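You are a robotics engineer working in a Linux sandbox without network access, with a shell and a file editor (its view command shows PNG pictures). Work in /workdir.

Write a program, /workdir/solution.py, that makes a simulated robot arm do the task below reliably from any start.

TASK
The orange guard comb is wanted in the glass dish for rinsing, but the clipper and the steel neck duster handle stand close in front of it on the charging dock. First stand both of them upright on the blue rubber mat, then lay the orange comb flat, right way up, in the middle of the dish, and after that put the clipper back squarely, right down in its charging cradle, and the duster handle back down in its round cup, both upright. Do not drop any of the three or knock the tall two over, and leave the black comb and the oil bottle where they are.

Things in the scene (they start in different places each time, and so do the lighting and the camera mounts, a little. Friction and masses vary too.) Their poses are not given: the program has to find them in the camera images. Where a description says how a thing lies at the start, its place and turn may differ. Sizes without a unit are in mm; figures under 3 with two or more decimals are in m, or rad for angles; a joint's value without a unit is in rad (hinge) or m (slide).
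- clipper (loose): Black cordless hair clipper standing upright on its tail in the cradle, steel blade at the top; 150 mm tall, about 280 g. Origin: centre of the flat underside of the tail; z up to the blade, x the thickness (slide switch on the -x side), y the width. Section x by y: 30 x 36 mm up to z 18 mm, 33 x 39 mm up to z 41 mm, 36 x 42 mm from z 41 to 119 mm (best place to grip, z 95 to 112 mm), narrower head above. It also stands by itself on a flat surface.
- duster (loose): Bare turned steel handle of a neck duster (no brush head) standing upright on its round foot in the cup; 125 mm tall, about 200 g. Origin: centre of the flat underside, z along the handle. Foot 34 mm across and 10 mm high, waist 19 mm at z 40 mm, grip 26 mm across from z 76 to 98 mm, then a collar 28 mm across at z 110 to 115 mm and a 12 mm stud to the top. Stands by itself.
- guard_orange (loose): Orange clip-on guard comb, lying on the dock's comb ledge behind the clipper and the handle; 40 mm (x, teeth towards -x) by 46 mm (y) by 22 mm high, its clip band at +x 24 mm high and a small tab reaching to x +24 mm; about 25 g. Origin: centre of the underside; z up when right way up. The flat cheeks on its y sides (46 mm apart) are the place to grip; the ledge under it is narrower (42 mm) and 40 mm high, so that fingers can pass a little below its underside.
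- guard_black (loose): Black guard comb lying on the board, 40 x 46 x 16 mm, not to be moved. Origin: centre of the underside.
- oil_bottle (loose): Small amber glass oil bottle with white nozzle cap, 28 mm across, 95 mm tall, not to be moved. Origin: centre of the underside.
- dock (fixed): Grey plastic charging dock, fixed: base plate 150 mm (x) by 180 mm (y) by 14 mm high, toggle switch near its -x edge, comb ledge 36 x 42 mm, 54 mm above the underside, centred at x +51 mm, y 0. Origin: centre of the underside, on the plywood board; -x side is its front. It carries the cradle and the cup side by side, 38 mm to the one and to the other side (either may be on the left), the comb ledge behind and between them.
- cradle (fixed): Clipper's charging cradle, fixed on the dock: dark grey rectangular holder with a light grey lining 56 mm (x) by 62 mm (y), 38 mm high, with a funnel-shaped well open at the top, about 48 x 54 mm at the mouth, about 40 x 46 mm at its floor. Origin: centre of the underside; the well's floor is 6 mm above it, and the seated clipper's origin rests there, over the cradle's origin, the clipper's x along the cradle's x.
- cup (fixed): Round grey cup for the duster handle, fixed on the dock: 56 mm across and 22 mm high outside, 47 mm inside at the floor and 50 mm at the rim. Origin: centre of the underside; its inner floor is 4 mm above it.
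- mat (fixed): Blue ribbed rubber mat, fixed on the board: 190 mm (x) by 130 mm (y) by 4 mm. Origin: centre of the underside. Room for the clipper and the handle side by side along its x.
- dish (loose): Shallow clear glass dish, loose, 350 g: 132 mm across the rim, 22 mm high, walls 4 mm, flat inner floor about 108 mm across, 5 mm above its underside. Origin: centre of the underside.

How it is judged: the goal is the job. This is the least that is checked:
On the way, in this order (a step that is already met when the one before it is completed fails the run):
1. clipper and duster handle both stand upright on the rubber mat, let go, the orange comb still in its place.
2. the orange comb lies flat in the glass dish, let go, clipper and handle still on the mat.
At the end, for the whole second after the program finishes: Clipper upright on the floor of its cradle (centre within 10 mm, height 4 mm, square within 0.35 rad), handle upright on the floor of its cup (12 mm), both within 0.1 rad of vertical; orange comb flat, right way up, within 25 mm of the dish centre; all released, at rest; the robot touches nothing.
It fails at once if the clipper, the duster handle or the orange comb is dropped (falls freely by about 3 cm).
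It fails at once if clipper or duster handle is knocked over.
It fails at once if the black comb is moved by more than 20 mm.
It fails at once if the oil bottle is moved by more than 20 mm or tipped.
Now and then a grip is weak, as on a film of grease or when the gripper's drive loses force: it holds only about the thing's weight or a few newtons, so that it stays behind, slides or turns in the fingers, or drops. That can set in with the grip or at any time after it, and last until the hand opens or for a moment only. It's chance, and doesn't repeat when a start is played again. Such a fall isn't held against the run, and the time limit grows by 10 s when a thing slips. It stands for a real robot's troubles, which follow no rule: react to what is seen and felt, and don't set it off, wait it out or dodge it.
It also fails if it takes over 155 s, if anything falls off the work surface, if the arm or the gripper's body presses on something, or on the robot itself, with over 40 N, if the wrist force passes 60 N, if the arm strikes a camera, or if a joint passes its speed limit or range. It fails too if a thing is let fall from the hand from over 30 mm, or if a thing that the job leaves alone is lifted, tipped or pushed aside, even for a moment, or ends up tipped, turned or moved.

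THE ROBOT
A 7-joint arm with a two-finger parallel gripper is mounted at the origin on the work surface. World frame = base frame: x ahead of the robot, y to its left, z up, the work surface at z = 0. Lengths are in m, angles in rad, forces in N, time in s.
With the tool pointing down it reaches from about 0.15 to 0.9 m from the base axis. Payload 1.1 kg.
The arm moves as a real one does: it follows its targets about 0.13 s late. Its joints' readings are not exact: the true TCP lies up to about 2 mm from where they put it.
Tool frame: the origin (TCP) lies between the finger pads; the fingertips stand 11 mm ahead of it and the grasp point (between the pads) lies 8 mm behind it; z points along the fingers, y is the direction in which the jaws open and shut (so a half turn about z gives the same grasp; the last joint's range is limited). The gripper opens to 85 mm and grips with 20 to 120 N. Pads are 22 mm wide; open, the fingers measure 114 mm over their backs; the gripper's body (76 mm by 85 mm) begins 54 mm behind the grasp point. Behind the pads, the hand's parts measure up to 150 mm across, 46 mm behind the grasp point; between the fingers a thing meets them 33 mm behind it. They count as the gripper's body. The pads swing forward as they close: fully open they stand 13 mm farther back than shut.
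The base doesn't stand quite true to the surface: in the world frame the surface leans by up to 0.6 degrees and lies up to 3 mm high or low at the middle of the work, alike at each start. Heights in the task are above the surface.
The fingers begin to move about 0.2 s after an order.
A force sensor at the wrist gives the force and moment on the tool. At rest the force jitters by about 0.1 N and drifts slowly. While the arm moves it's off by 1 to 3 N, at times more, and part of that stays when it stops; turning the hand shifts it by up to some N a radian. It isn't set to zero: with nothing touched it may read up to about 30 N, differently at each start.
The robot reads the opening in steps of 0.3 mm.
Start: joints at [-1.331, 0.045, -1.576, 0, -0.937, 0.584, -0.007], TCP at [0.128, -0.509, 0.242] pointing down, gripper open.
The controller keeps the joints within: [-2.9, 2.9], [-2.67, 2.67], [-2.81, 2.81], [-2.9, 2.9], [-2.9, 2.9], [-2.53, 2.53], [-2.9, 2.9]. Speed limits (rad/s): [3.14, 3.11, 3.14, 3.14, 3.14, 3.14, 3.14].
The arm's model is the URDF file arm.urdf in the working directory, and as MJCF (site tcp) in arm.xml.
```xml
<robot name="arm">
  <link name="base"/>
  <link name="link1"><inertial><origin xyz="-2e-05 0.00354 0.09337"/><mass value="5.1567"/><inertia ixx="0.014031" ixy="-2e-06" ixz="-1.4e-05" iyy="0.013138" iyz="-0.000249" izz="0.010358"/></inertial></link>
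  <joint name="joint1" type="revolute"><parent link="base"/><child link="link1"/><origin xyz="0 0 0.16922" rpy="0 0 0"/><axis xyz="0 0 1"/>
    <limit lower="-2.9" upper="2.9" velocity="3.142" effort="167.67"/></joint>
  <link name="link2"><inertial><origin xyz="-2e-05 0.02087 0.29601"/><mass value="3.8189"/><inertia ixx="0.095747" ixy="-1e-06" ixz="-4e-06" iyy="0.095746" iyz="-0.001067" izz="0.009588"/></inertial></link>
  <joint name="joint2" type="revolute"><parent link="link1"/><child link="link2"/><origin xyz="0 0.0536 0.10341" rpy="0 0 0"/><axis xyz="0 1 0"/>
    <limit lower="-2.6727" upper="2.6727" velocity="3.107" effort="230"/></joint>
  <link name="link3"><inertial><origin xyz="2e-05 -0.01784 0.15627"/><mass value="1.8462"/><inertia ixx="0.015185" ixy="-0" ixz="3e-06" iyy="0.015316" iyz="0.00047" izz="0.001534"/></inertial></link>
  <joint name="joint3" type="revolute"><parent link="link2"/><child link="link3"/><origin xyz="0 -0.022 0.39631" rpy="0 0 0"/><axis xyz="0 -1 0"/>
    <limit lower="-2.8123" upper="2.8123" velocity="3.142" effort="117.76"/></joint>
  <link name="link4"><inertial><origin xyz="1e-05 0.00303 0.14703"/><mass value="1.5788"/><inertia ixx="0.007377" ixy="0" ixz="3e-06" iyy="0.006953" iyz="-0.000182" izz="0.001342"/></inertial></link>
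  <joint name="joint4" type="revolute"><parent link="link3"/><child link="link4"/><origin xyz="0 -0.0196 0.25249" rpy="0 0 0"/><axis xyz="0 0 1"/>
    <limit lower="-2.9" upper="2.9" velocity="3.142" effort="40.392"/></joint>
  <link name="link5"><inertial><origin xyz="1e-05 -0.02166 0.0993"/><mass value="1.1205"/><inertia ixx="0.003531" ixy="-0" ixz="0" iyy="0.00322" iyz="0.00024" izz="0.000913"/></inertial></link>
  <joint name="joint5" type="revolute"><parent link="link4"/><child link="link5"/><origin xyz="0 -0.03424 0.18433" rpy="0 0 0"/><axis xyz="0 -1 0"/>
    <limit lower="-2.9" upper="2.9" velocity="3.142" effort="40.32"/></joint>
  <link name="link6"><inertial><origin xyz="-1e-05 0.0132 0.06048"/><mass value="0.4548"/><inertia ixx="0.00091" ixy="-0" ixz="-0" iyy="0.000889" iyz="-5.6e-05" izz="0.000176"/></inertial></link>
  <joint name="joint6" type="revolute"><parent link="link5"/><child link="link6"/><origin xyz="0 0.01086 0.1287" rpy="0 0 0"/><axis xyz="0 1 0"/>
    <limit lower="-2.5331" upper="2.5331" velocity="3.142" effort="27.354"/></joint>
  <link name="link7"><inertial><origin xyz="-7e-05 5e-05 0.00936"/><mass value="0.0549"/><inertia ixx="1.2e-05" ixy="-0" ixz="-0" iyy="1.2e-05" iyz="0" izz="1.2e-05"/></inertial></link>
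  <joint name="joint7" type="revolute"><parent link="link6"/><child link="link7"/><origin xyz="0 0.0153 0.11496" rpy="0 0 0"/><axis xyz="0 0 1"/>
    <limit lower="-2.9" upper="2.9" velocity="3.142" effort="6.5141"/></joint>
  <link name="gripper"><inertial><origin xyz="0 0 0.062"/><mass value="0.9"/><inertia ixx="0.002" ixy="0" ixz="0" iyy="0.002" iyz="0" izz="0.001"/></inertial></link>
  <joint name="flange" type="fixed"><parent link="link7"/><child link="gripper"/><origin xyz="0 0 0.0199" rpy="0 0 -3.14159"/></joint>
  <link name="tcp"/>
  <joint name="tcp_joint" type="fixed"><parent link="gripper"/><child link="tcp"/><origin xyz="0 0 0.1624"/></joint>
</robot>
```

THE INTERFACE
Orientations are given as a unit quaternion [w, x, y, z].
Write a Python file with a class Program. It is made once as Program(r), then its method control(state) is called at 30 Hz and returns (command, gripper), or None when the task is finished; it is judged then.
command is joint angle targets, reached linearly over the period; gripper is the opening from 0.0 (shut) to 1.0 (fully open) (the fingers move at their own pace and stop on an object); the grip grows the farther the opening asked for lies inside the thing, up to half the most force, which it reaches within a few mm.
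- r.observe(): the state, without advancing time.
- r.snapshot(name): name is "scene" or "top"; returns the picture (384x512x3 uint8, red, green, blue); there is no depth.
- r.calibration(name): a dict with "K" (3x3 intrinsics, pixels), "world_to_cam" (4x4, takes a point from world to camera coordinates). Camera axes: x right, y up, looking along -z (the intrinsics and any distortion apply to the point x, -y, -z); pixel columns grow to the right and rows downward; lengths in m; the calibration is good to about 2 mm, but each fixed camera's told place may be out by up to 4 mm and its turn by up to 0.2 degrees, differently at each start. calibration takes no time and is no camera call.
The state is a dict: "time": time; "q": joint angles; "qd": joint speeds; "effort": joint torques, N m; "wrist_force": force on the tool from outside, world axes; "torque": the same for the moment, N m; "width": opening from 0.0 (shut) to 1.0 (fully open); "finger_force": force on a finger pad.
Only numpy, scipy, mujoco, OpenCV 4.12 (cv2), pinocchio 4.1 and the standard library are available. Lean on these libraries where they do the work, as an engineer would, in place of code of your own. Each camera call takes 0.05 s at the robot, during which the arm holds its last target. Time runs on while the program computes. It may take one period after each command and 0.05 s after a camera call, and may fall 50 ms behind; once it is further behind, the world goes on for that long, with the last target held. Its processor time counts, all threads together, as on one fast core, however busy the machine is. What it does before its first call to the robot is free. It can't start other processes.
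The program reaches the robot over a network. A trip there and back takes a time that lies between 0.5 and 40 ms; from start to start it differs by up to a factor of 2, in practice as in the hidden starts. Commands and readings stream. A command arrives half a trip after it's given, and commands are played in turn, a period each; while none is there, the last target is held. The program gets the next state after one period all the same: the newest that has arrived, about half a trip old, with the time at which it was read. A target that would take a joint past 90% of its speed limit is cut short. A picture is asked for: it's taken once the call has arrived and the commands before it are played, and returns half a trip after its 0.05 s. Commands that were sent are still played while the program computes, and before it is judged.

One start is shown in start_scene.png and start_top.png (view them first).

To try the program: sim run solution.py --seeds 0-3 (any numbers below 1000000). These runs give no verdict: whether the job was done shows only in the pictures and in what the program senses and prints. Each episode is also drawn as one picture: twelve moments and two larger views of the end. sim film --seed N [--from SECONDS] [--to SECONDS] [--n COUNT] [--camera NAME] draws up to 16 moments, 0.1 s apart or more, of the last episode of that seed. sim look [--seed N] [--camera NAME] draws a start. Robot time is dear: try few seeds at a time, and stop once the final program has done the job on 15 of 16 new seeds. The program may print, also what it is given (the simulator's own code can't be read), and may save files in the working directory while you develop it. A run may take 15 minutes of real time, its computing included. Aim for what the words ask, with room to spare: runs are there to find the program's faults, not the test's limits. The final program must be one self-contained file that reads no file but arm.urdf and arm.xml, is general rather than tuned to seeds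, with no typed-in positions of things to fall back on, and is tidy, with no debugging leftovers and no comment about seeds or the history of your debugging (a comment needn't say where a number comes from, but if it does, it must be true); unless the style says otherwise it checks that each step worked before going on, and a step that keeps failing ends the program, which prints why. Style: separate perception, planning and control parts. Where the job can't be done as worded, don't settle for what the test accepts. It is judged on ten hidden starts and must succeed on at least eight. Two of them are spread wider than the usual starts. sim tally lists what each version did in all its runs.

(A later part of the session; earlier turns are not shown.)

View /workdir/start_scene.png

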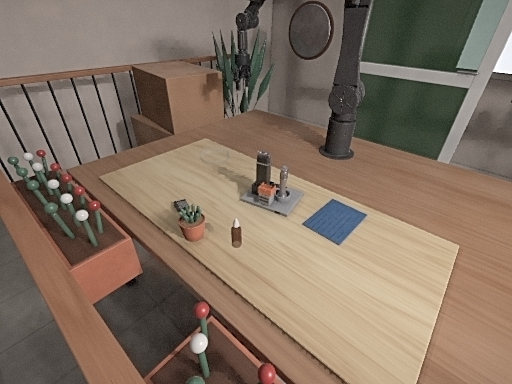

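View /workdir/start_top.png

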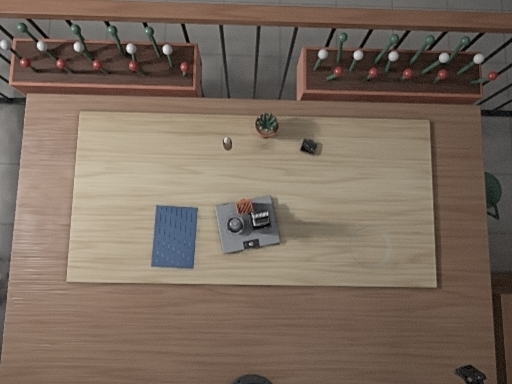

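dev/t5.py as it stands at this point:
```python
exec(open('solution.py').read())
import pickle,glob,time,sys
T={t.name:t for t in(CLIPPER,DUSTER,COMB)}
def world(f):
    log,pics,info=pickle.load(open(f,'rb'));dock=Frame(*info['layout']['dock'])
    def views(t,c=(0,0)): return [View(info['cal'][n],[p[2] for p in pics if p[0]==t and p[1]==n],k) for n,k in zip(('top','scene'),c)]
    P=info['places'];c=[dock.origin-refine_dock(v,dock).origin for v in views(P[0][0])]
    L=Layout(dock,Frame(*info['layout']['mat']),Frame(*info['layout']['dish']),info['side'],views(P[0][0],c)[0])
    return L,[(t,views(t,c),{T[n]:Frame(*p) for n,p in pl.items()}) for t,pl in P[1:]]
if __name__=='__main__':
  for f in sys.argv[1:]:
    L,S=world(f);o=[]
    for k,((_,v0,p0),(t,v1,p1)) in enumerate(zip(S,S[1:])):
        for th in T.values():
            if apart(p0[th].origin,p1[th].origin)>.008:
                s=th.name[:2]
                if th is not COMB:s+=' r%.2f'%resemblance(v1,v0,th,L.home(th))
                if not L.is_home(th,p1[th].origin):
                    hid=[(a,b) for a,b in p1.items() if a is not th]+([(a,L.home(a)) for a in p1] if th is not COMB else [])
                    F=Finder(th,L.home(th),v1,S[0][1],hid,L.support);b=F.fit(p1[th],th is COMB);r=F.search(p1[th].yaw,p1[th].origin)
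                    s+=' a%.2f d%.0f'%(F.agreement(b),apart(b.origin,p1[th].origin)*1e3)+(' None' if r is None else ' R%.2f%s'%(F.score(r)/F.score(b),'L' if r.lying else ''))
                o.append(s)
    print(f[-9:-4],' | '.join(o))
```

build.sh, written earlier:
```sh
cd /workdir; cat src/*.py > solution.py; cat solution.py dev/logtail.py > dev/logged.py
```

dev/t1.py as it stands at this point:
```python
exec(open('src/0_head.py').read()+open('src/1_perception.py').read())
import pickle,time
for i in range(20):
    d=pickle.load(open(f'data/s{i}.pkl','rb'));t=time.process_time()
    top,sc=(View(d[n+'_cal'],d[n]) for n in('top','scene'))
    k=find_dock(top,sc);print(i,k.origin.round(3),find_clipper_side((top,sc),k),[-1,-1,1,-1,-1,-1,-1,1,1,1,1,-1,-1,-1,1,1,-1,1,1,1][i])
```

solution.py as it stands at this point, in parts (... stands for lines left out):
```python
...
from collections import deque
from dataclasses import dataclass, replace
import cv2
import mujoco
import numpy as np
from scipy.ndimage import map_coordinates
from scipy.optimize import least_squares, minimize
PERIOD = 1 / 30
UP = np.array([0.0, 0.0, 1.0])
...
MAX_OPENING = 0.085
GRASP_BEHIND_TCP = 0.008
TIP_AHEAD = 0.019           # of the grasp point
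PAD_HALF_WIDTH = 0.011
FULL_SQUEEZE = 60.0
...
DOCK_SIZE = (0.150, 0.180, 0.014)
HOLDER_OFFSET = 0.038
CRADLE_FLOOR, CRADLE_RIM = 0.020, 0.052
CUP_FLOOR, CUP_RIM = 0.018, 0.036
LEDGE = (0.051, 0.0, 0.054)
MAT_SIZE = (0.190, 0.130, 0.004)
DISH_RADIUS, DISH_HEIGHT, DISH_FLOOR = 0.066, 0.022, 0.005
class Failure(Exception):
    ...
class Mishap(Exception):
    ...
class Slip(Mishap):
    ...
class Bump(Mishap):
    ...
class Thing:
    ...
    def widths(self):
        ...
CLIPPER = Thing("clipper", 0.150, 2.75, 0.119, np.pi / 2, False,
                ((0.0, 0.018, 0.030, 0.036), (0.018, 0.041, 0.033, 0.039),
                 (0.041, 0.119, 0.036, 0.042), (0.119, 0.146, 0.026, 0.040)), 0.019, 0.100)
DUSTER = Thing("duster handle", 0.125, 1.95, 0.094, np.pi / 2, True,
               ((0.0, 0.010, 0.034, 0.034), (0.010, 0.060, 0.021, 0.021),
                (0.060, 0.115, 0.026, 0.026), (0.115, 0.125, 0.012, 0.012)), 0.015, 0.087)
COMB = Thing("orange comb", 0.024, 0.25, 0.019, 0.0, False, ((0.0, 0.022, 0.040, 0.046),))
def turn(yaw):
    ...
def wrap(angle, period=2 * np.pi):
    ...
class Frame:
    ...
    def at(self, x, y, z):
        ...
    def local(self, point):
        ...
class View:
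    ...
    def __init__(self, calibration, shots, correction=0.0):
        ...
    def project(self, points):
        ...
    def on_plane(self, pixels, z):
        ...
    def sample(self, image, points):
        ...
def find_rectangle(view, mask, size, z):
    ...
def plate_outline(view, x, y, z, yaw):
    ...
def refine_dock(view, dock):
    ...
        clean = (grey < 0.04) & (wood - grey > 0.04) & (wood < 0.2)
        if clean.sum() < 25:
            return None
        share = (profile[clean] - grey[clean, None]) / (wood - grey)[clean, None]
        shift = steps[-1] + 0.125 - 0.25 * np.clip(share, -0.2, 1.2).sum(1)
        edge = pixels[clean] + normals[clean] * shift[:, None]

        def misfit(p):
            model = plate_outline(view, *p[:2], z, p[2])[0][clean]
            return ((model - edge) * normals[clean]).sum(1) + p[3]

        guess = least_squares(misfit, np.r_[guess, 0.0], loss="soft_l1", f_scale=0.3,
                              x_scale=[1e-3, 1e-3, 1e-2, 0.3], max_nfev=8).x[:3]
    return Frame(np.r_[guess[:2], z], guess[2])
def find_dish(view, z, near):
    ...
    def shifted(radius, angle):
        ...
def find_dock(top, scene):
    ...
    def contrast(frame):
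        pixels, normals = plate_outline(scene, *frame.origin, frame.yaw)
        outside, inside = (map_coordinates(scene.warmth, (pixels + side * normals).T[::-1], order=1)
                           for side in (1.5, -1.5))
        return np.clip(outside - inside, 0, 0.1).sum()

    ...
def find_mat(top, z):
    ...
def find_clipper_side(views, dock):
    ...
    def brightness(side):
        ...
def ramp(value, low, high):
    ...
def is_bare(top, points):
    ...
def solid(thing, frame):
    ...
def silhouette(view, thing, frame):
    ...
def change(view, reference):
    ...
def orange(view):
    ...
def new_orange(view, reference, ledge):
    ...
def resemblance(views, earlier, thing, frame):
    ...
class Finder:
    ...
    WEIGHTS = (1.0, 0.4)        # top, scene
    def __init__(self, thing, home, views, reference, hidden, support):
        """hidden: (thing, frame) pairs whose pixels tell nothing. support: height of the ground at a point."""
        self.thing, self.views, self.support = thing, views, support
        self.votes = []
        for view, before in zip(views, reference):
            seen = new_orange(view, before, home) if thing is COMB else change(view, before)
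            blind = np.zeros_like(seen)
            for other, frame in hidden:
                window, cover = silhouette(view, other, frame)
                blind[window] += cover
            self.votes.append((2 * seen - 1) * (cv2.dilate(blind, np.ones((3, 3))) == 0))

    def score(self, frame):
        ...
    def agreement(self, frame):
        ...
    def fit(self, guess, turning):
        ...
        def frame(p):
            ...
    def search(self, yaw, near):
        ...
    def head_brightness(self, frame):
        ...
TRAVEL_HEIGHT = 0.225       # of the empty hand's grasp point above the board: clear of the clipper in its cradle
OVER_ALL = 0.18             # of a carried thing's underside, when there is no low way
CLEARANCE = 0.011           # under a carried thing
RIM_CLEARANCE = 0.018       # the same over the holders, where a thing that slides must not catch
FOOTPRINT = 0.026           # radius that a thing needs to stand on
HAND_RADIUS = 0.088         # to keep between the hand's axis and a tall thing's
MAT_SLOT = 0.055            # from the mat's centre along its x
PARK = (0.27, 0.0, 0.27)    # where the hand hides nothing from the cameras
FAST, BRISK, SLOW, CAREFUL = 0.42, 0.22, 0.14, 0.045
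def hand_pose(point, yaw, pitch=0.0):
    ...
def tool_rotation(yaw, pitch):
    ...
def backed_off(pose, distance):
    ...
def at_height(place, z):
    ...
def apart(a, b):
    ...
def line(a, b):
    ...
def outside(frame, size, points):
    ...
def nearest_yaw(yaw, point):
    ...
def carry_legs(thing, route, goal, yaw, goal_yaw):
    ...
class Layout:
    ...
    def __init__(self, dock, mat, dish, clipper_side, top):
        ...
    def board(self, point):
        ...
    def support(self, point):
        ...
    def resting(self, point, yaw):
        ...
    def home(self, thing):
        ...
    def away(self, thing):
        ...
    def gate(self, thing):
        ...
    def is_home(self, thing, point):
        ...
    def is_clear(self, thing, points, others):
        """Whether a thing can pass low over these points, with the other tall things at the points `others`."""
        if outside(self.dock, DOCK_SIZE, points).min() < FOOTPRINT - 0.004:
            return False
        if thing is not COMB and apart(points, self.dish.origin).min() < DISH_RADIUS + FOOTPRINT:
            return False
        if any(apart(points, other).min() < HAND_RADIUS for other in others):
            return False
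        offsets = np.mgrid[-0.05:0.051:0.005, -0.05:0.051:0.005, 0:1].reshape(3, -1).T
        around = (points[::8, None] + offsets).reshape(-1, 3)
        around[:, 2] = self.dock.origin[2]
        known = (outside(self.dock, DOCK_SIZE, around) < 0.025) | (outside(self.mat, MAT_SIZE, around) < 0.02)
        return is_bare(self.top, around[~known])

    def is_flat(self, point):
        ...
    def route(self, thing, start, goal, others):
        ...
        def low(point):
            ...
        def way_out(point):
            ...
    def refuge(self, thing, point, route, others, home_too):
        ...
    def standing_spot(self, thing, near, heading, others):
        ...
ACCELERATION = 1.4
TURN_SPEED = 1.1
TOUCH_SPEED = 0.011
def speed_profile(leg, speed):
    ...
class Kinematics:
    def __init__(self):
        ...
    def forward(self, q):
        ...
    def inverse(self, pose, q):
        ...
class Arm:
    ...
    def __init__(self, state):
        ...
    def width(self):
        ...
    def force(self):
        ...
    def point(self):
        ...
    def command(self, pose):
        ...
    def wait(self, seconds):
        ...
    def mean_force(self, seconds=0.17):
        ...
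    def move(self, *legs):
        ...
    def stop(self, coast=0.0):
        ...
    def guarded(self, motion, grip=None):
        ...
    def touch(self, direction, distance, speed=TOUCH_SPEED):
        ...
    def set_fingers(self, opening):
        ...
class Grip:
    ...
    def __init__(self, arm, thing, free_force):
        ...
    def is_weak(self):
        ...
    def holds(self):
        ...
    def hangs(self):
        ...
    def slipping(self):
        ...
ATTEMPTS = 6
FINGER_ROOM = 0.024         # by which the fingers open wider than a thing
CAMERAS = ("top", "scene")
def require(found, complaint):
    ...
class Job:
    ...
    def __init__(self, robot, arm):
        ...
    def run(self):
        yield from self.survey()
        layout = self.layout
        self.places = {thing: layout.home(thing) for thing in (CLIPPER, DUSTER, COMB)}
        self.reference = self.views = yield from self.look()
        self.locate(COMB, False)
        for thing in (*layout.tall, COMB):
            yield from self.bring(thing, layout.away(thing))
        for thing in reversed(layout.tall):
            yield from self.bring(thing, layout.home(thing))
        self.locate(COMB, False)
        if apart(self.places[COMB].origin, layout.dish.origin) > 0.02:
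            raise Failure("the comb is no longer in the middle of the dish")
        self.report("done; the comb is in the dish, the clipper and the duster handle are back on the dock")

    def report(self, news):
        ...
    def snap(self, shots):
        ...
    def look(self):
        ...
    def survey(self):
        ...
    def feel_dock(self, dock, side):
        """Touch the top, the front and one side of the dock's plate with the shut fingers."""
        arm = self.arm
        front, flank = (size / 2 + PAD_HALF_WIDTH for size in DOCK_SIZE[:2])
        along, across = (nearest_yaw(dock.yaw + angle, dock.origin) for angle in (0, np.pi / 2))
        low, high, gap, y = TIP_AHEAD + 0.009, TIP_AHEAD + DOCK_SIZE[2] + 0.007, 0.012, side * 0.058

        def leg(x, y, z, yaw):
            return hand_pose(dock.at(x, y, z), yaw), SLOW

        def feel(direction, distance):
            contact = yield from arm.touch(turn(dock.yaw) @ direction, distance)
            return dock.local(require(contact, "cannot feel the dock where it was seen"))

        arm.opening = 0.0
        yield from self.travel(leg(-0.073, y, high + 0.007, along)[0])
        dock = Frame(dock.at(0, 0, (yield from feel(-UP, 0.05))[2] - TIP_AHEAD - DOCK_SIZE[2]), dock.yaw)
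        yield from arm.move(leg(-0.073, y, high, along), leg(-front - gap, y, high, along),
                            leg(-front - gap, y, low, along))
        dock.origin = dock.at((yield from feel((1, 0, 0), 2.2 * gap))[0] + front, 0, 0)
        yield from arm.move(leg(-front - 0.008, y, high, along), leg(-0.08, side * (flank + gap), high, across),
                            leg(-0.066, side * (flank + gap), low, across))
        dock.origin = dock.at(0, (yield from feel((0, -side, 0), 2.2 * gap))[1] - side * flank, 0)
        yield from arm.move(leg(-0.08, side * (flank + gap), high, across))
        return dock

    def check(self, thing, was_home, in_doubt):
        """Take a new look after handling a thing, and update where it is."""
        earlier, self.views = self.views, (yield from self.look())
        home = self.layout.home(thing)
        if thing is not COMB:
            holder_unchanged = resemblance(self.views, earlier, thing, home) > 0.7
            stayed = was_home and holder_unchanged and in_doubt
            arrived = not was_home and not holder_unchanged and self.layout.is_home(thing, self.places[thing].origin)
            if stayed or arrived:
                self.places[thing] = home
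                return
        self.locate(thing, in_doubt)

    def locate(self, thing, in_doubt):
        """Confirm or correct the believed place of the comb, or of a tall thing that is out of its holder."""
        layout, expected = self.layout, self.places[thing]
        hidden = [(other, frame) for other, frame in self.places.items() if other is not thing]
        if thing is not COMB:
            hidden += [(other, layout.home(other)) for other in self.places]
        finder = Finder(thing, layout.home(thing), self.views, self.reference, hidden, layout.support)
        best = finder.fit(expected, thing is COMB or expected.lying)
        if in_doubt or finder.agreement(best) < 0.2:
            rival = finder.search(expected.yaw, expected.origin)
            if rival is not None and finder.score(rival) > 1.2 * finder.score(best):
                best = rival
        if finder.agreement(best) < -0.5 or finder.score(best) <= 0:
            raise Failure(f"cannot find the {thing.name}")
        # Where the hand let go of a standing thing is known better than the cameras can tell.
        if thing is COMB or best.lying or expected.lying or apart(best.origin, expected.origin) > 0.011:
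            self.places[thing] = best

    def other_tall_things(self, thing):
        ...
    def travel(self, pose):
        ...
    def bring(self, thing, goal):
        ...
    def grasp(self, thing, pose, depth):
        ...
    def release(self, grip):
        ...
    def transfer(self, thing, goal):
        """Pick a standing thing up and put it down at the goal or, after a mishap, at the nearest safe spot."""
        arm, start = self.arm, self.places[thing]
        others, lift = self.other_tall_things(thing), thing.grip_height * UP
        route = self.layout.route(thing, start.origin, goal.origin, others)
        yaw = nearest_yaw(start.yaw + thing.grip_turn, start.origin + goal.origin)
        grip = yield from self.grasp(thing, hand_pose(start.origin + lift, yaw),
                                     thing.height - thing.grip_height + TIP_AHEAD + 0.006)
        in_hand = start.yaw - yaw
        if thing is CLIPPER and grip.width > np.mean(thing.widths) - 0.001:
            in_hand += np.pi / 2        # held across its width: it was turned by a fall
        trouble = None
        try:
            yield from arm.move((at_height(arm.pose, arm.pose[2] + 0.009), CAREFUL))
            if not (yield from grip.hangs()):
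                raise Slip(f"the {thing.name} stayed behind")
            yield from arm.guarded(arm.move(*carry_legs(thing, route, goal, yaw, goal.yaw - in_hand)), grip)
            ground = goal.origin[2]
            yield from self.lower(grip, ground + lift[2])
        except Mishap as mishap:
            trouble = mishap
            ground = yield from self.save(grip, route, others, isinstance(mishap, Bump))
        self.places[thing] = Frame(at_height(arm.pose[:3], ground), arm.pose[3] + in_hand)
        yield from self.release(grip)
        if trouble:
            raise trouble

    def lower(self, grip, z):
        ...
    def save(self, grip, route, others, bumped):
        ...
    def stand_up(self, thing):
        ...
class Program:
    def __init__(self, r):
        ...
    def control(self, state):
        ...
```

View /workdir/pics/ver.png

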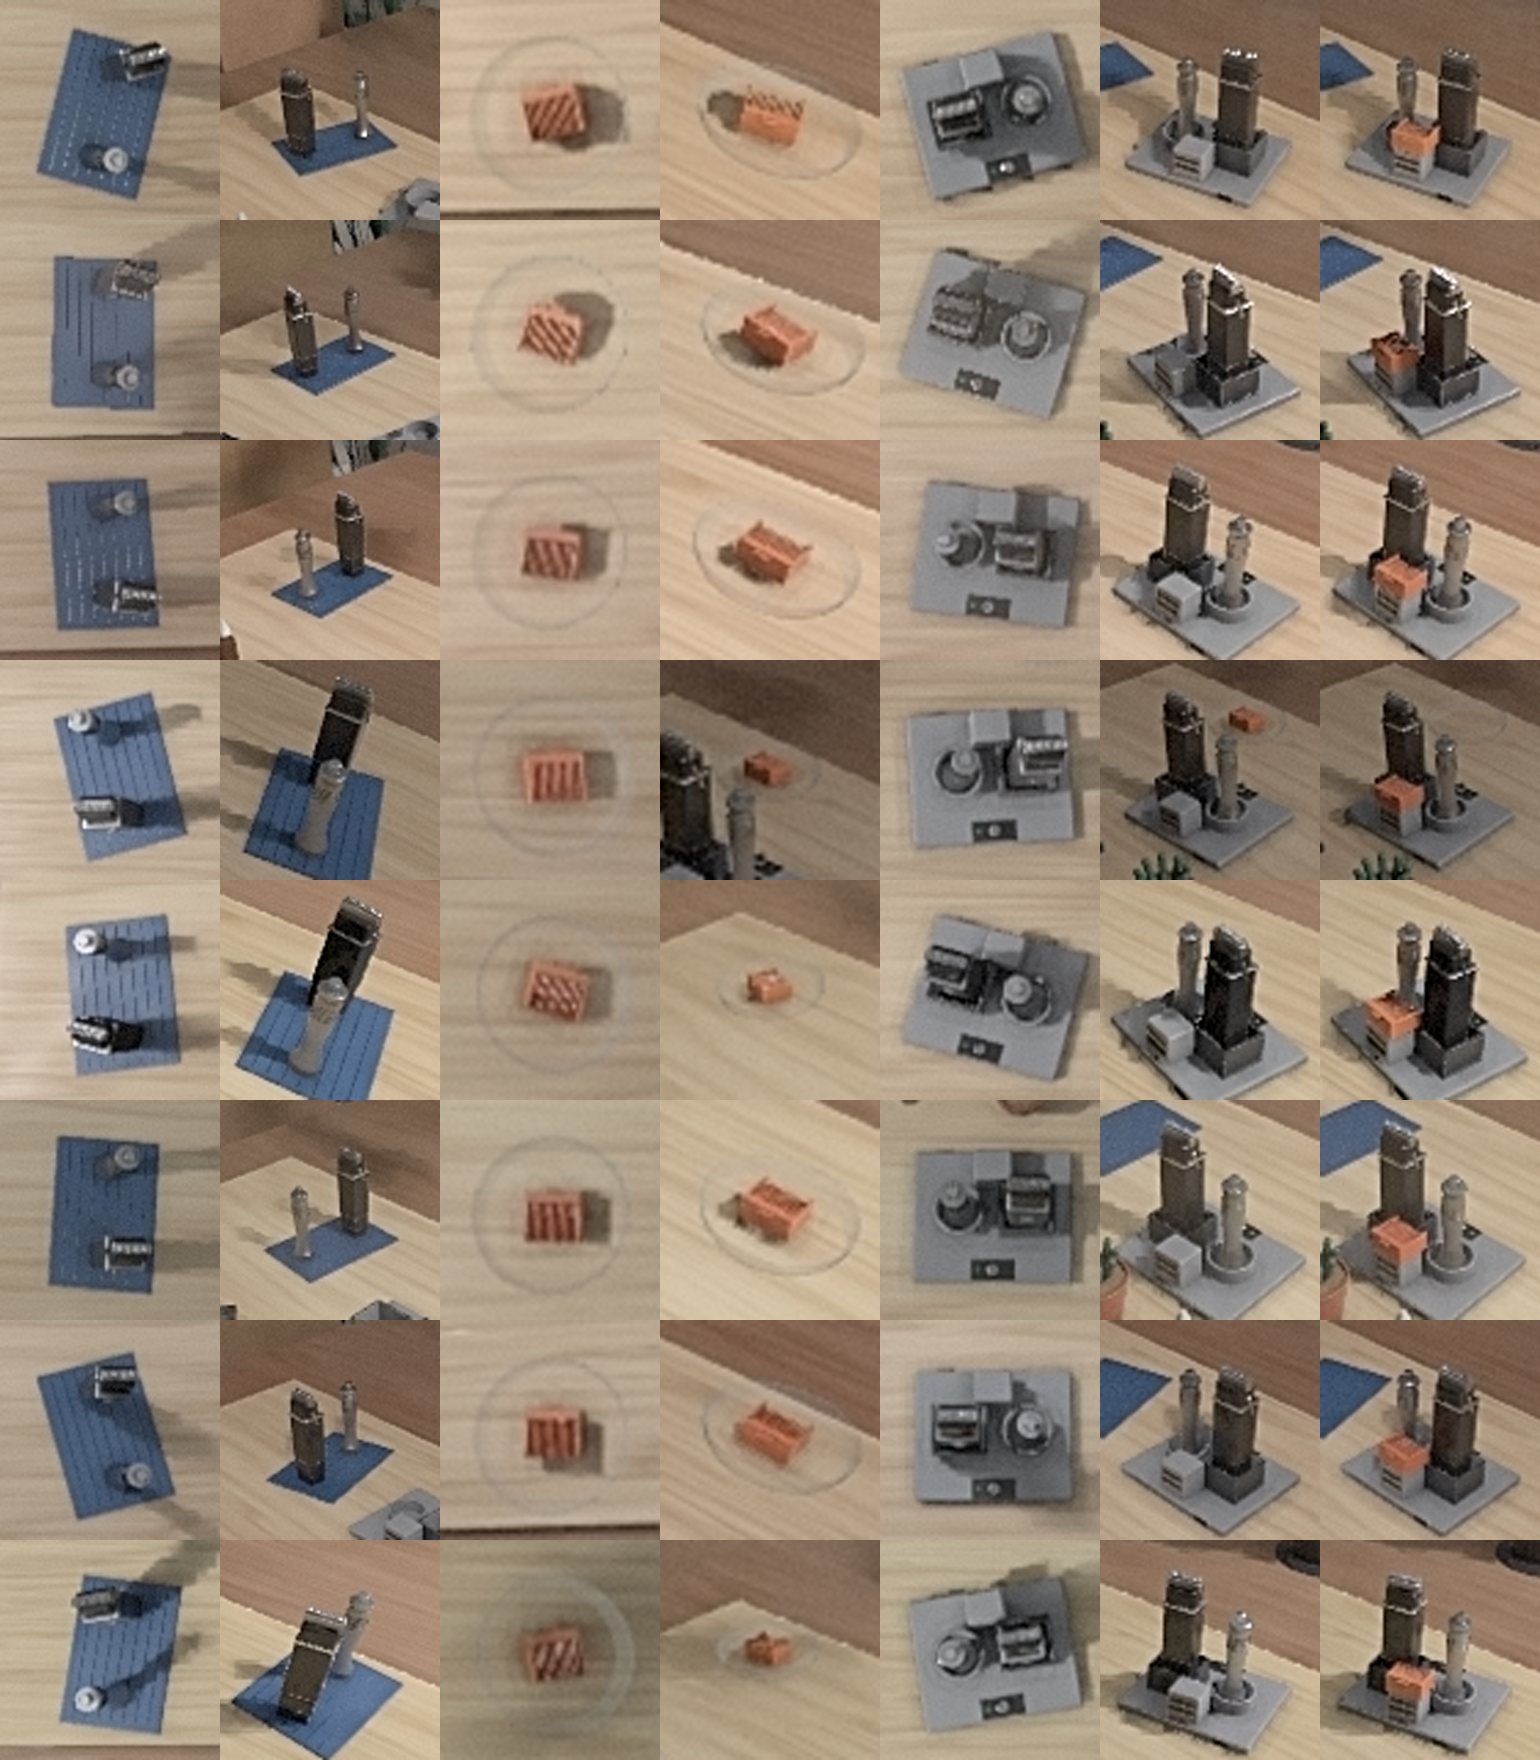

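```bash
cd /workdir; cat > dev/t6.py <<'E'
import sys;sys.path.insert(0,'dev')
from t5 import *
for f in sys.argv[1:]:
    L,S=world(f);log=pickle.load(open(f,'rb'))[0];o=[]
    for a,b in zip(log,log[1:]):
        if 'lower' in a[0] and 'release' in b[0] and outside(L.dock,DOCK_SIZE,b[3])>0:
            w=b[1]['width']*85;th=COMB if w>40 else CLIPPER if w>30 else DUSTER
            o.append('%s %.1f'%(th.name[:2],(b[3][2]-th.grip_height-L.support(b[3]))*1e3))
    print(o)
E
python dev/t6.py data/r_*
python - <<'E'
exec(open('dev/sub.py').read())
sub('src/4_job.py',("DOCK_SIZE[2] + 0.007, 0.012, side","DOCK_SIZE[2] + 0.007, 0.016, side"),("2.2 * gap","2 * gap"),
('''        self.locate(COMB, False)
        for thing in (*''','''        if not self.locate(COMB, False):
            raise Failure("cannot see the orange comb")
        for thing in (*'''),
('''        self.locate(COMB, False)
        if apart(self''','''        if not self.locate(COMB, False) or apart(self'''),
('''        home = self.layout.home(thing)
        if thing is not COMB:
''','''        home = self.layout.home(thing)
        left_at_home = self.layout.is_home(thing, self.places[thing].origin)
        if thing is not COMB:
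'''),("not holder_unchanged and self.layout.is_home(thing, self.places[thing].origin)","not holder_unchanged and left_at_home"),
('''        self.locate(thing, in_doubt)

''','''        # One that was put back where it came from and is seen nowhere else has shifted in its holder.
        if not self.locate(thing, in_doubt) and not (was_home and left_at_home):
            raise Failure(f"cannot find the {thing.name}")

'''),
('''"""Confirm or correct the believed place of the comb, or of a tall thing that is out of its holder."""''','''"""Confirm or correct the believed place of the comb, or of a tall thing out of its holder, if it is seen."""'''),
('''<= 0:
            raise Failure(f"cannot find the {thing.name}")
''','''<= 0:
            return False
'''),('''            self.places[thing] = best
''','''            self.places[thing] = best
        return True
'''),
('''        grip = yield from self.grasp(thing, hand_pose(start.origin + lift, yaw),
''','''        # Off its ledge, the comb is gripped a little higher to keep the fingertips off the ground.
        spare = 0.003 * UP * (thing is COMB and not self.layout.is_home(thing, start.origin))
        grip = yield from self.grasp(thing, hand_pose(start.origin + lift + spare, yaw),
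'''))
sub('src/1_perception.py',("        outside, inside = (map","        wood, plate = (map"),("                           for side in (1.5","                       for side in (1.5"),("outside - inside","wood - plate"),
('''        """hidden: (thing, frame) pairs whose pixels tell nothing. support: height of the ground at a point."""''','''        """home: its frame at the start; hidden: (thing, frame) pairs to ignore; support: ground height at a point."""'''),
("        def misfit(p):\n","        def misfit(p):      # x, y, yaw, and an offset for the blur of the edge\n"))
E
sh dev/build.sh; awk 'length>120' solution.py; sed -n 345,800p solution.py
```

```text
['du 1.0', 'cl 1.2', 'or -0.4']
['du 0.6', 'cl 1.3', 'or 0.0']
['cl 1.0', 'du 1.0', 'or 0.1']
['du -0.5', 'cl 0.1', 'or 2.0']
['cl 0.5', 'du -1.6', 'or 3.3']
['cl 0.9', 'du 1.0', 'or 0.2']
['du 0.8', 'cl 1.3', 'or -0.1']
['du 0.7', 'cl 5.3', 'or 0.6']
        self.votes = []
        for view, before in zip(views, reference):
            seen = new_orange(view, before, home) if thing is COMB else change(view, before)
            blind = np.zeros_like(seen)
            for other, frame in hidden:
                window, cover = silhouette(view, other, frame)
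                blind[window] += cover
            self.votes.append((2 * seen - 1) * (cv2.dilate(blind, np.ones((3, 3))) == 0))

    def score(self, frame):
        total = 0.0
        for view, votes, weight in zip(self.views, self.votes, self.WEIGHTS):
            window, cover = silhouette(view, self.thing, frame)
            total += weight * (votes[window] * cover).sum()
        return total

    def agreement(self, frame):
        """-1 to 1: how well the silhouette is filled, in the camera that agrees less."""
        shares = []
        for view, votes in zip(self.views, self.votes):
            window, cover = silhouette(view, self.thing, frame)
            visible = (cover * (votes[window] != 0)).sum()
            if visible > 0.3 * cover.sum():
                shares.append((votes[window] * cover).sum() / visible)
        return min(shares, default=-1.0)

    def fit(self, guess, turning):
        """The best matching frame near the guess, at the same height."""
        pivot = self.thing.height / 2 if guess.lying else 0.0

        def frame(p):
            middle = Frame(guess.at(pivot + p[0], p[1], 0), guess.yaw + (30 * p[2] if turning else 0))
            return Frame(middle.at(-pivot, 0, 0), middle.yaw, guess.lying)

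        count = 3 if turning else 2
        simplex = np.vstack([np.zeros(count), 0.005 * np.eye(count)])
        return frame(minimize(lambda p: -self.score(frame(p)), simplex[0], method="Nelder-Mead",
                              options={"initial_simplex": simplex, "xatol": 3e-4, "fatol": 1, "maxfev": 90}).x)

    def search(self, yaw, near):
        """The best matching frame among the new blobs near a point; yaw is what a standing thing last had."""
        top, thing = self.views[0], self.thing
        mask = cv2.morphologyEx((self.votes[0] > 0).astype(np.uint8), cv2.MORPH_CLOSE, np.ones((5, 5), np.uint8))
        count, labels = cv2.connectedComponents(mask)
        blobs = [top.on_plane(np.argwhere(labels == i)[:, ::-1], near[2]) for i in range(1, count)
                 if 25 < (labels == i).sum() < 2500]
        blobs = [blob for blob in blobs if np.linalg.norm(blob.mean(0) - near) < 0.45]
        if thing is COMB:
            blobs.sort(key=lambda blob: -top.sample(top.redness, blob).mean())
        else:
            blobs.sort(key=len, reverse=True)
        frames = []
        for blob in blobs[:3]:
            pixel, ground = top.project(blob.mean(0)), self.support(blob.mean(0))
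            middle = top.on_plane(pixel, ground + thing.height / 2)
            frames.append(self.fit(Frame(np.r_[middle[:2], self.support(middle)], yaw), thing is COMB))
            if thing is not COMB:
                axis = np.linalg.svd(blob - blob.mean(0), full_matrices=False)[2][0]
                middle = top.on_plane(pixel, ground + thing.lying_radius) - thing.lying_radius * UP
                ends = [self.fit(Frame(middle - way * thing.height / 2, np.arctan2(way[1], way[0]), True), True)
                        for way in (axis, -axis)]
                frames.append(max(ends, key=self.head_brightness if thing is CLIPPER else self.score))
        return max(frames, key=self.score, default=None)

    def head_brightness(self, frame):
        """How bright the lying clipper is where its steel band and blade would be."""
        points = np.array([frame.at(x, y, 0.03) for x in np.linspace(0.112, 0.142, 12) for y in (-0.008, 0, 0.008)])
        return np.percentile(self.views[0].sample(self.views[0].total, points), 80)


# ================================================================ planning

TRAVEL_HEIGHT = 0.225       # of the empty hand's grasp point above the board: clear of the clipper in its cradle
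OVER_ALL = 0.18             # of a carried thing's underside, when there is no low way
CLEARANCE = 0.011           # under a carried thing
RIM_CLEARANCE = 0.018       # the same over the holders, where a thing that slides must not catch
FOOTPRINT = 0.026           # radius that a thing needs to stand on
HAND_RADIUS = 0.088         # to keep between the hand's axis and a tall thing's
MAT_SLOT = 0.055            # from the mat's centre along its x
PARK = (0.27, 0.0, 0.27)    # where the hand hides nothing from the cameras
FAST, BRISK, SLOW, CAREFUL = 0.42, 0.22, 0.14, 0.045


def hand_pose(point, yaw, pitch=0.0):
    """Pose of the hand: the grasp point's x, y, z, then the yaw of the tool's x axis and its pitch."""
    return np.array([*point, yaw, pitch])


def tool_rotation(yaw, pitch):
    """Tool pointing down with its x axis at this yaw, then swung by pitch about the jaws' axis."""
    c, s = np.cos(pitch), np.sin(pitch)
    return turn(yaw) @ np.array([[c, 0, s], [0, 1, 0], [-s, 0, c]]) @ np.diag([1.0, -1.0, -1.0])


def backed_off(pose, distance):
    """The pose drawn back along the fingers."""
    return pose - np.r_[distance * tool_rotation(*pose[3:])[:, 2], 0, 0]


def at_height(place, z):
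    """The same point or pose at another height."""
    return np.r_[place[:2], z, place[3:]]


def apart(a, b):
    """Horizontal distance."""
    return np.linalg.norm(np.asarray(a)[..., :2] - np.asarray(b)[..., :2], axis=-1)


def line(a, b):
    return np.linspace(a, b, int(apart(a, b) / 0.005) + 2)


def outside(frame, size, points):
    """How far points lie outside a rectangle; negative inside."""
    return (np.abs(frame.local(points)[..., :2]) - np.array(size[:2]) / 2).max(-1)


def nearest_yaw(yaw, point):
    """Of the two yaws that give the same grasp, the one that leaves the last joint nearer its middle."""
    neutral = np.arctan2(point[1], point[0])
    return neutral + wrap(yaw - neutral, np.pi)


def carry_legs(thing, route, goal, yaw, goal_yaw):
    """The hand's legs along a route to just above the goal. It turns on the longest of them."""
    final_yaw = yaw + wrap(goal_yaw - yaw, np.pi)
    if abs(final_yaw - yaw) > 0.5:
        final_yaw = nearest_yaw(final_yaw, goal.origin)
    longest = np.argmax([apart(a, b) for (a, _), (b, _) in zip(route, route[1:])])
    return [(hand_pose(point + thing.grip_height * UP, final_yaw if i > longest else yaw), speed)
            for i, (point, speed) in enumerate(route + [(goal.at(0, 0, 0.009), CAREFUL)])]


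class Layout:
    """Where each thing belongs at each stage, and the ways between."""

    def __init__(self, dock, mat, dish, clipper_side, top):
        self.dock, self.mat, self.dish, self.top = dock, mat, dish, top
        self.mat_side = np.sign(dock.local(mat.origin)[1])
        self.side = {CLIPPER: clipper_side, DUSTER: -clipper_side}
        # The thing nearer the mat leaves first and returns last, so neither is carried past the other.
        self.tall = sorted(self.side, key=lambda thing: -self.side[thing] * self.mat_side)

    def board(self, point):
        """Height of the board, which leans a little: in a line through those found at the dock and at the mat."""
        span = self.mat.at(0, 0, -MAT_SIZE[2]) - self.dock.origin
        share = (point - self.dock.origin)[:2] @ span[:2] / (span[:2] @ span[:2])
        return self.dock.origin[2] + share * span[2]

    def support(self, point):
        """Height of what a thing would rest on at this point."""
        if apart(point, self.dock.at(*LEDGE)) < 0.018:
            return self.dock.origin[2] + LEDGE[2]
        if outside(self.dock, DOCK_SIZE, point) < 0:
            return self.dock.origin[2] + DOCK_SIZE[2]
        if outside(self.mat, MAT_SIZE, point) < 0:
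            return self.board(point) + MAT_SIZE[2]
        return self.board(point) + DISH_FLOOR * (apart(point, self.dish.origin) < DISH_RADIUS)

    def resting(self, point, yaw):
        return Frame(at_height(point, self.support(point)), yaw)

    def home(self, thing):
        if thing is COMB:
            return Frame(self.dock.at(*LEDGE), self.dock.yaw)
        floor = CRADLE_FLOOR if thing is CLIPPER else CUP_FLOOR
        return Frame(self.dock.at(0, self.side[thing] * HOLDER_OFFSET, floor), self.dock.yaw)

    def away(self, thing):
        if thing is COMB:
            return self.resting(self.dish.origin, self.dock.yaw)
        near_end = np.copysign(MAT_SLOT, self.mat.local(self.gate(thing))[0])
        return self.resting(self.mat.at(near_end if thing is self.tall[1] else -near_end, 0, 0), self.dock.yaw)

    def gate(self, thing):
        """The point beside the dock where a thing comes down after passing over the holders."""
        side = np.sign(self.dock.local(self.dish.origin)[1]) if thing is COMB else self.mat_side
        return self.dock.at(0.04 if thing is COMB else -0.004, side * (DOCK_SIZE[1] / 2 + FOOTPRINT + 0.006), 0)

    def is_home(self, thing, point):
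        return apart(point, self.home(thing).origin) < 0.012

    def is_clear(self, thing, points, others):
        """Whether a thing can pass low over these points, with the other tall things at the points `others`."""
        if outside(self.dock, DOCK_SIZE, points).min() < FOOTPRINT - 0.004:
            return False
        if thing is not COMB and apart(points, self.dish.origin).min() < DISH_RADIUS + FOOTPRINT:
            return False
        if any(apart(points, other).min() < HAND_RADIUS for other in others):
            return False
        offsets = np.mgrid[-0.05:0.051:0.005, -0.05:0.051:0.005, 0:1].reshape(3, -1).T
        around = (points[::8, None] + offsets).reshape(-1, 3)
        around[:, 2] = self.dock.origin[2]
        known = (outside(self.dock, DOCK_SIZE, around) < 0.025) | (outside(self.mat, MAT_SIZE, around) < 0.02)
        return is_bare(self.top, around[~known])

    def is_flat(self, point):
        """Whether a thing can be stood here without straddling an edge."""
        return (outside(self.dock, DOCK_SIZE, point) > FOOTPRINT
                and abs(outside(self.mat, MAT_SIZE, point)) > FOOTPRINT
                and not 0.01 < apart(point, self.dish.origin) < DISH_RADIUS + 0.055)

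    def route(self, thing, start, goal, others):
        """(point, speed) legs for a thing's underside, from above the start to above the goal.

        The way is low and slow wherever it can be, so that a thing that slides in the fingers lands standing.
        """
        def low(point):
            return at_height(point, self.board(point) + CLEARANCE + (DISH_HEIGHT if thing is COMB else MAT_SIZE[2]))

        def way_out(point):
            if outside(self.dock, DOCK_SIZE, point) > 0:
                return [low(point)]
            rim = LEDGE[2] if thing is COMB else CUP_RIM if thing is DUSTER is self.tall[0] else CRADLE_RIM
            z, gate = self.dock.origin[2] + rim + RIM_CLEARANCE, self.gate(thing)
            return [at_height(point, z), at_height(gate, z), low(gate)]

        first, last = way_out(start), way_out(goal)[::-1]
        by_gate = all(self.is_home(thing, end) or outside(self.dock, DOCK_SIZE, end) > 0 for end in (start, goal))
        if by_gate and self.is_clear(thing, line(first[-1], last[0]), others):
            return [(p, BRISK) for p in first] + [(last[0], SLOW)] + [(p, BRISK) for p in last[1:]]
        z = self.dock.origin[2] + OVER_ALL
        return [(at_height(start, z), SLOW), (at_height(goal, z), BRISK), (last[-1], SLOW)]

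    def refuge(self, thing, point, route, others, home_too):
        """The nearest point on the route at which the thing can be put down."""
        spots = [p for (a, _), (b, _) in zip(route, route[1:]) for p in line(a, b)]
        spots = [p for p in spots if self.is_flat(p) and all(apart(p, other) > HAND_RADIUS for other in others)]
        ends = [p for p, _ in (route[0], route[-1])]
        spots += [p for p in ends if not self.is_home(thing, p)
                  or home_too and (self.is_home(thing, point) or point[2] > p[2] - CLEARANCE)]
        return min(spots, key=lambda p: apart(p, point))

    def standing_spot(self, thing, near, heading, others):
        """The nearest flat spot at which a slanting hand can stand a thing, and the way the fingers point then.

        They point across the arm's plane, which keeps the wrist away from its singular pose.
        """
        radial = np.arctan2(near[1], near[0])
        heading = radial + np.copysign(np.pi / 2, np.sin(heading - radial))
        spots = near + np.mgrid[-0.2:0.21:0.02, -0.2:0.21:0.02, 0:1].reshape(3, -1).T
        for spot in spots[np.argsort(apart(spots, near))]:
            hand = line(spot, spot - 0.25 * turn(heading)[:, 0])
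            on_board = self.top.sample(self.top.redness, line(spot - (0.03, 0, 0), spot)).max() < 0.052
            if (on_board and self.is_flat(spot) and self.is_clear(thing, spot[None], others)
                    and all(apart(hand, other).min() > HAND_RADIUS + 0.02 for other in others)):
                return Frame(at_height(spot, self.support(spot)), heading)
        return None


# ================================================================ control

ACCELERATION = 1.4
TURN_SPEED = 1.1
TOUCH_SPEED = 0.011


def speed_profile(leg, speed):
    """The share of a leg to cover in each period (steady, with smooth ramps), and the periods in a ramp."""
    length, angle = np.linalg.norm(leg[:3]), np.abs(leg[3:]).max()
    steady = max(length / speed, angle / TURN_SPEED, np.sqrt(2 * length / ACCELERATION), PERIOD)
    ramp_time = max(2 * length / steady / ACCELERATION, 0.4 * angle / steady, 0.2)
    window = np.hanning(round(ramp_time / PERIOD) + 2)[1:-1]
    shares = np.convolve(np.ones(round(steady / PERIOD)), window)
    return shares / shares.sum(), len(window)


class Kinematics:
    def __init__(self):
        self.model = mujoco.MjModel.from_xml_path("arm.xml")
        self.data = mujoco.MjData(self.model)
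        self.site = self.model.site("tcp").id
        self.limits = self.model.jnt_range[:, 1] - 0.05

    def forward(self, q):
        """Grasp point and tool rotation."""
        self.data.qpos[:] = q
        mujoco.mj_kinematics(self.model, self.data)
        rotation = self.data.site_xmat[self.site].reshape(3, 3).copy()
        return self.data.site_xpos[self.site] - GRASP_BEHIND_TCP * rotation[:, 2], rotation

    def inverse(self, pose, q):
        """Joints near q for the pose. The spare freedom shares the bend between the two wrist joints."""
        goal, q = tool_rotation(*pose[3:]), q.copy()
        jacobian = np.zeros((6, 7))
        posture = -0.03 * (q[4] + q[5] + 0.3) * np.array([0, 0, 0, 0, 1, 1, 0])
        for _ in range(4):
            point, rotation = self.forward(q)
            mujoco.mj_comPos(self.model, self.data)
            mujoco.mj_jac(self.model, self.data, jacobian[:3], jacobian[3:], point, self.model.site_bodyid[self.site])
            error = np.r_[pose[:3] - point, cv2.Rodrigues(goal @ rotation.T)[0].ravel()]
            inverse = jacobian.T @ np.linalg.inv(jacobian @ jacobian.T + 1e-5 * np.eye(6))
            q += posture + inverse @ (error - jacobian @ posture)
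            posture = np.zeros(7)
        if np.linalg.norm(error) > 0.002 or np.any(np.abs(q) > self.limits):
            raise Failure(f"the arm cannot reach {pose.round(2)}")
        return q


class Arm:
    """Motion primitives. Each is a generator that yields once per control period."""

    def __init__(self, state):
        self.kinematics = Kinematics()
        self.state = state
        self.q = np.array(state["q"], float)
        point, rotation = self.kinematics.forward(self.q)
        self.pose = hand_pose(point, np.arctan2(rotation[1, 0], rotation[0, 0]))
        self.opening = MAX_OPENING

    @property
    def width(self):
        return self.state["width"] * MAX_OPENING

    @property
    def force(self):
        return np.asarray(self.state["wrist_force"])

    @property
    def point(self):
        return self.kinematics.forward(self.state["q"])[0]

    def command(self, pose):
        self.pose = np.array(pose, float)
        self.q = self.kinematics.inverse(self.pose, self.q)

    def wait(self, seconds):
        for _ in range(round(seconds / PERIOD)):
            yield

    def mean_force(self, seconds=0.17):
        readings = []
        for _ in self.wait(seconds):
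            yield
            readings.append(self.force)
        return np.mean(readings, axis=0)

    def move(self, *legs):
        """Straight legs, each a (pose, speed) pair, overlapping by half a ramp to round the corners."""
        steps, last, last_ramp = np.zeros((0, 5)), self.pose, 0
        for pose, speed in legs:
            if np.abs(pose - last).max() < 1e-4:
                continue
            shares, ramp_periods = speed_profile(pose - last, speed)
            overlap = min(last_ramp, ramp_periods) // 2
            steps = np.vstack([steps, np.zeros((len(shares) - overlap, 5))])
            steps[-len(shares):] += np.outer(shares, pose - last)
            last, last_ramp = pose, ramp_periods
        for step in steps:
            self.command(self.pose + step)
            yield

    def stop(self, coast=0.0):
        """Stay where the hand is, or coast on for a share of the way to the last target."""
        self.command(np.r_[self.point + coast * (self.pose[:3] - self.point), self.pose[3:]])

    def guarded(self, motion, grip=None):
        """Follow a motion, but stop and raise Bump at a collision and, given a Grip to watch, Slip at a slip."""
        zero = self.force if grip is None else grip.free_force
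        for _ in motion:
            yield
            if grip is not None and grip.slipping():
                self.stop(coast=0.5)
                raise Slip(f"the {grip.thing.name} slipped")
            if np.linalg.norm(self.force - zero) > 8.0:
                self.stop()
                raise Bump("the hand met something in its way")

    def touch(self, direction, distance, speed=TOUCH_SPEED):
        """Creep until something pushes back; returns where the grasp point was then, or None."""
        yield from self.wait(0.17)
        zero = yield from self.mean_force()
        for _ in range(round(distance / (speed * PERIOD))):
            self.command(self.pose + np.r_[speed * PERIOD * direction, 0, 0])
            yield
            if (zero - self.force) @ direction > 3.5:
                self.stop()
                return self.pose[:3]
        return None

    def set_fingers(self, opening):
        step = 0.06 * PERIOD
        while self.opening != opening:
            self.opening = float(np.clip(opening, self.opening - step, self.opening + step))
            yield
        yield from self.wait(0.35)


class Grip:
    """What the fingers and the wrist feel of a thing that has just been gripped."""

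    def __init__(self, arm, thing, free_force):
        self.arm, self.thing, self.free_force = arm, thing, free_force
        self.width = arm.width
        self.loads = None       # the latest readings of its weight, once it has been weighed

    def is_weak(self):
        return self.arm.state["finger_force"] < 0.6 * FULL_SQUEEZE

    def holds(self):
        return self.arm.width > self.arm.opening + 0.003

    def hangs(self):
        """Stand still and weigh: whether the thing is borne by the hand. The comb is too light to feel."""
        yield from self.arm.wait(0.2)
        load = (self.free_force - (yield from self.arm.mean_force()))[2]
        if self.thing is COMB:
            return self.holds()
        self.loads = deque([load] * 6, maxlen=6)
        return self.holds() and load > 0.5 * self.thing.weight

    def slipping(self):
        if self.loads is not None:
            self.loads.append((self.free_force - self.arm.force)[2])
            if np.mean(self.loads) < 0.1 * self.thing.weight:
                return True
        return self.is_weak() or abs(self.arm.width - self.width) > 0.002


# ================================================================ the job

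ATTEMPTS = 6
FINGER_ROOM = 0.024         # by which the fingers open wider than a thing
CAMERAS = ("top", "scene")


def require(found, complaint):
    if found is None:
        raise Failure(complaint)
    return found


class Job:
    """The steps of the task. Like the arm's primitives, they yield once per control period."""

    def __init__(self, robot, arm):
        self.robot, self.arm = robot, arm
        self.corrections = [np.zeros(3), np.zeros(3)]       # of the cameras' told places
        self.travel_z = arm.pose[2]
        self.layout = None
        self.reference = None                               # the views before anything was moved
        self.views = None                                   # the latest views
        self.places = {}                                    # where each thing is believed to be

    def run(self):
        yield from self.survey()
        layout = self.layout
        self.places = {thing: layout.home(thing) for thing in (CLIPPER, DUSTER, COMB)}
        self.reference = self.views = yield from self.look()
        if not self.locate(COMB, False):
            raise Failure("cannot see the orange comb")
        for thing in (*layout.tall, COMB):
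            yield from self.bring(thing, layout.away(thing))
        for thing in reversed(layout.tall):
            yield from self.bring(thing, layout.home(thing))
```

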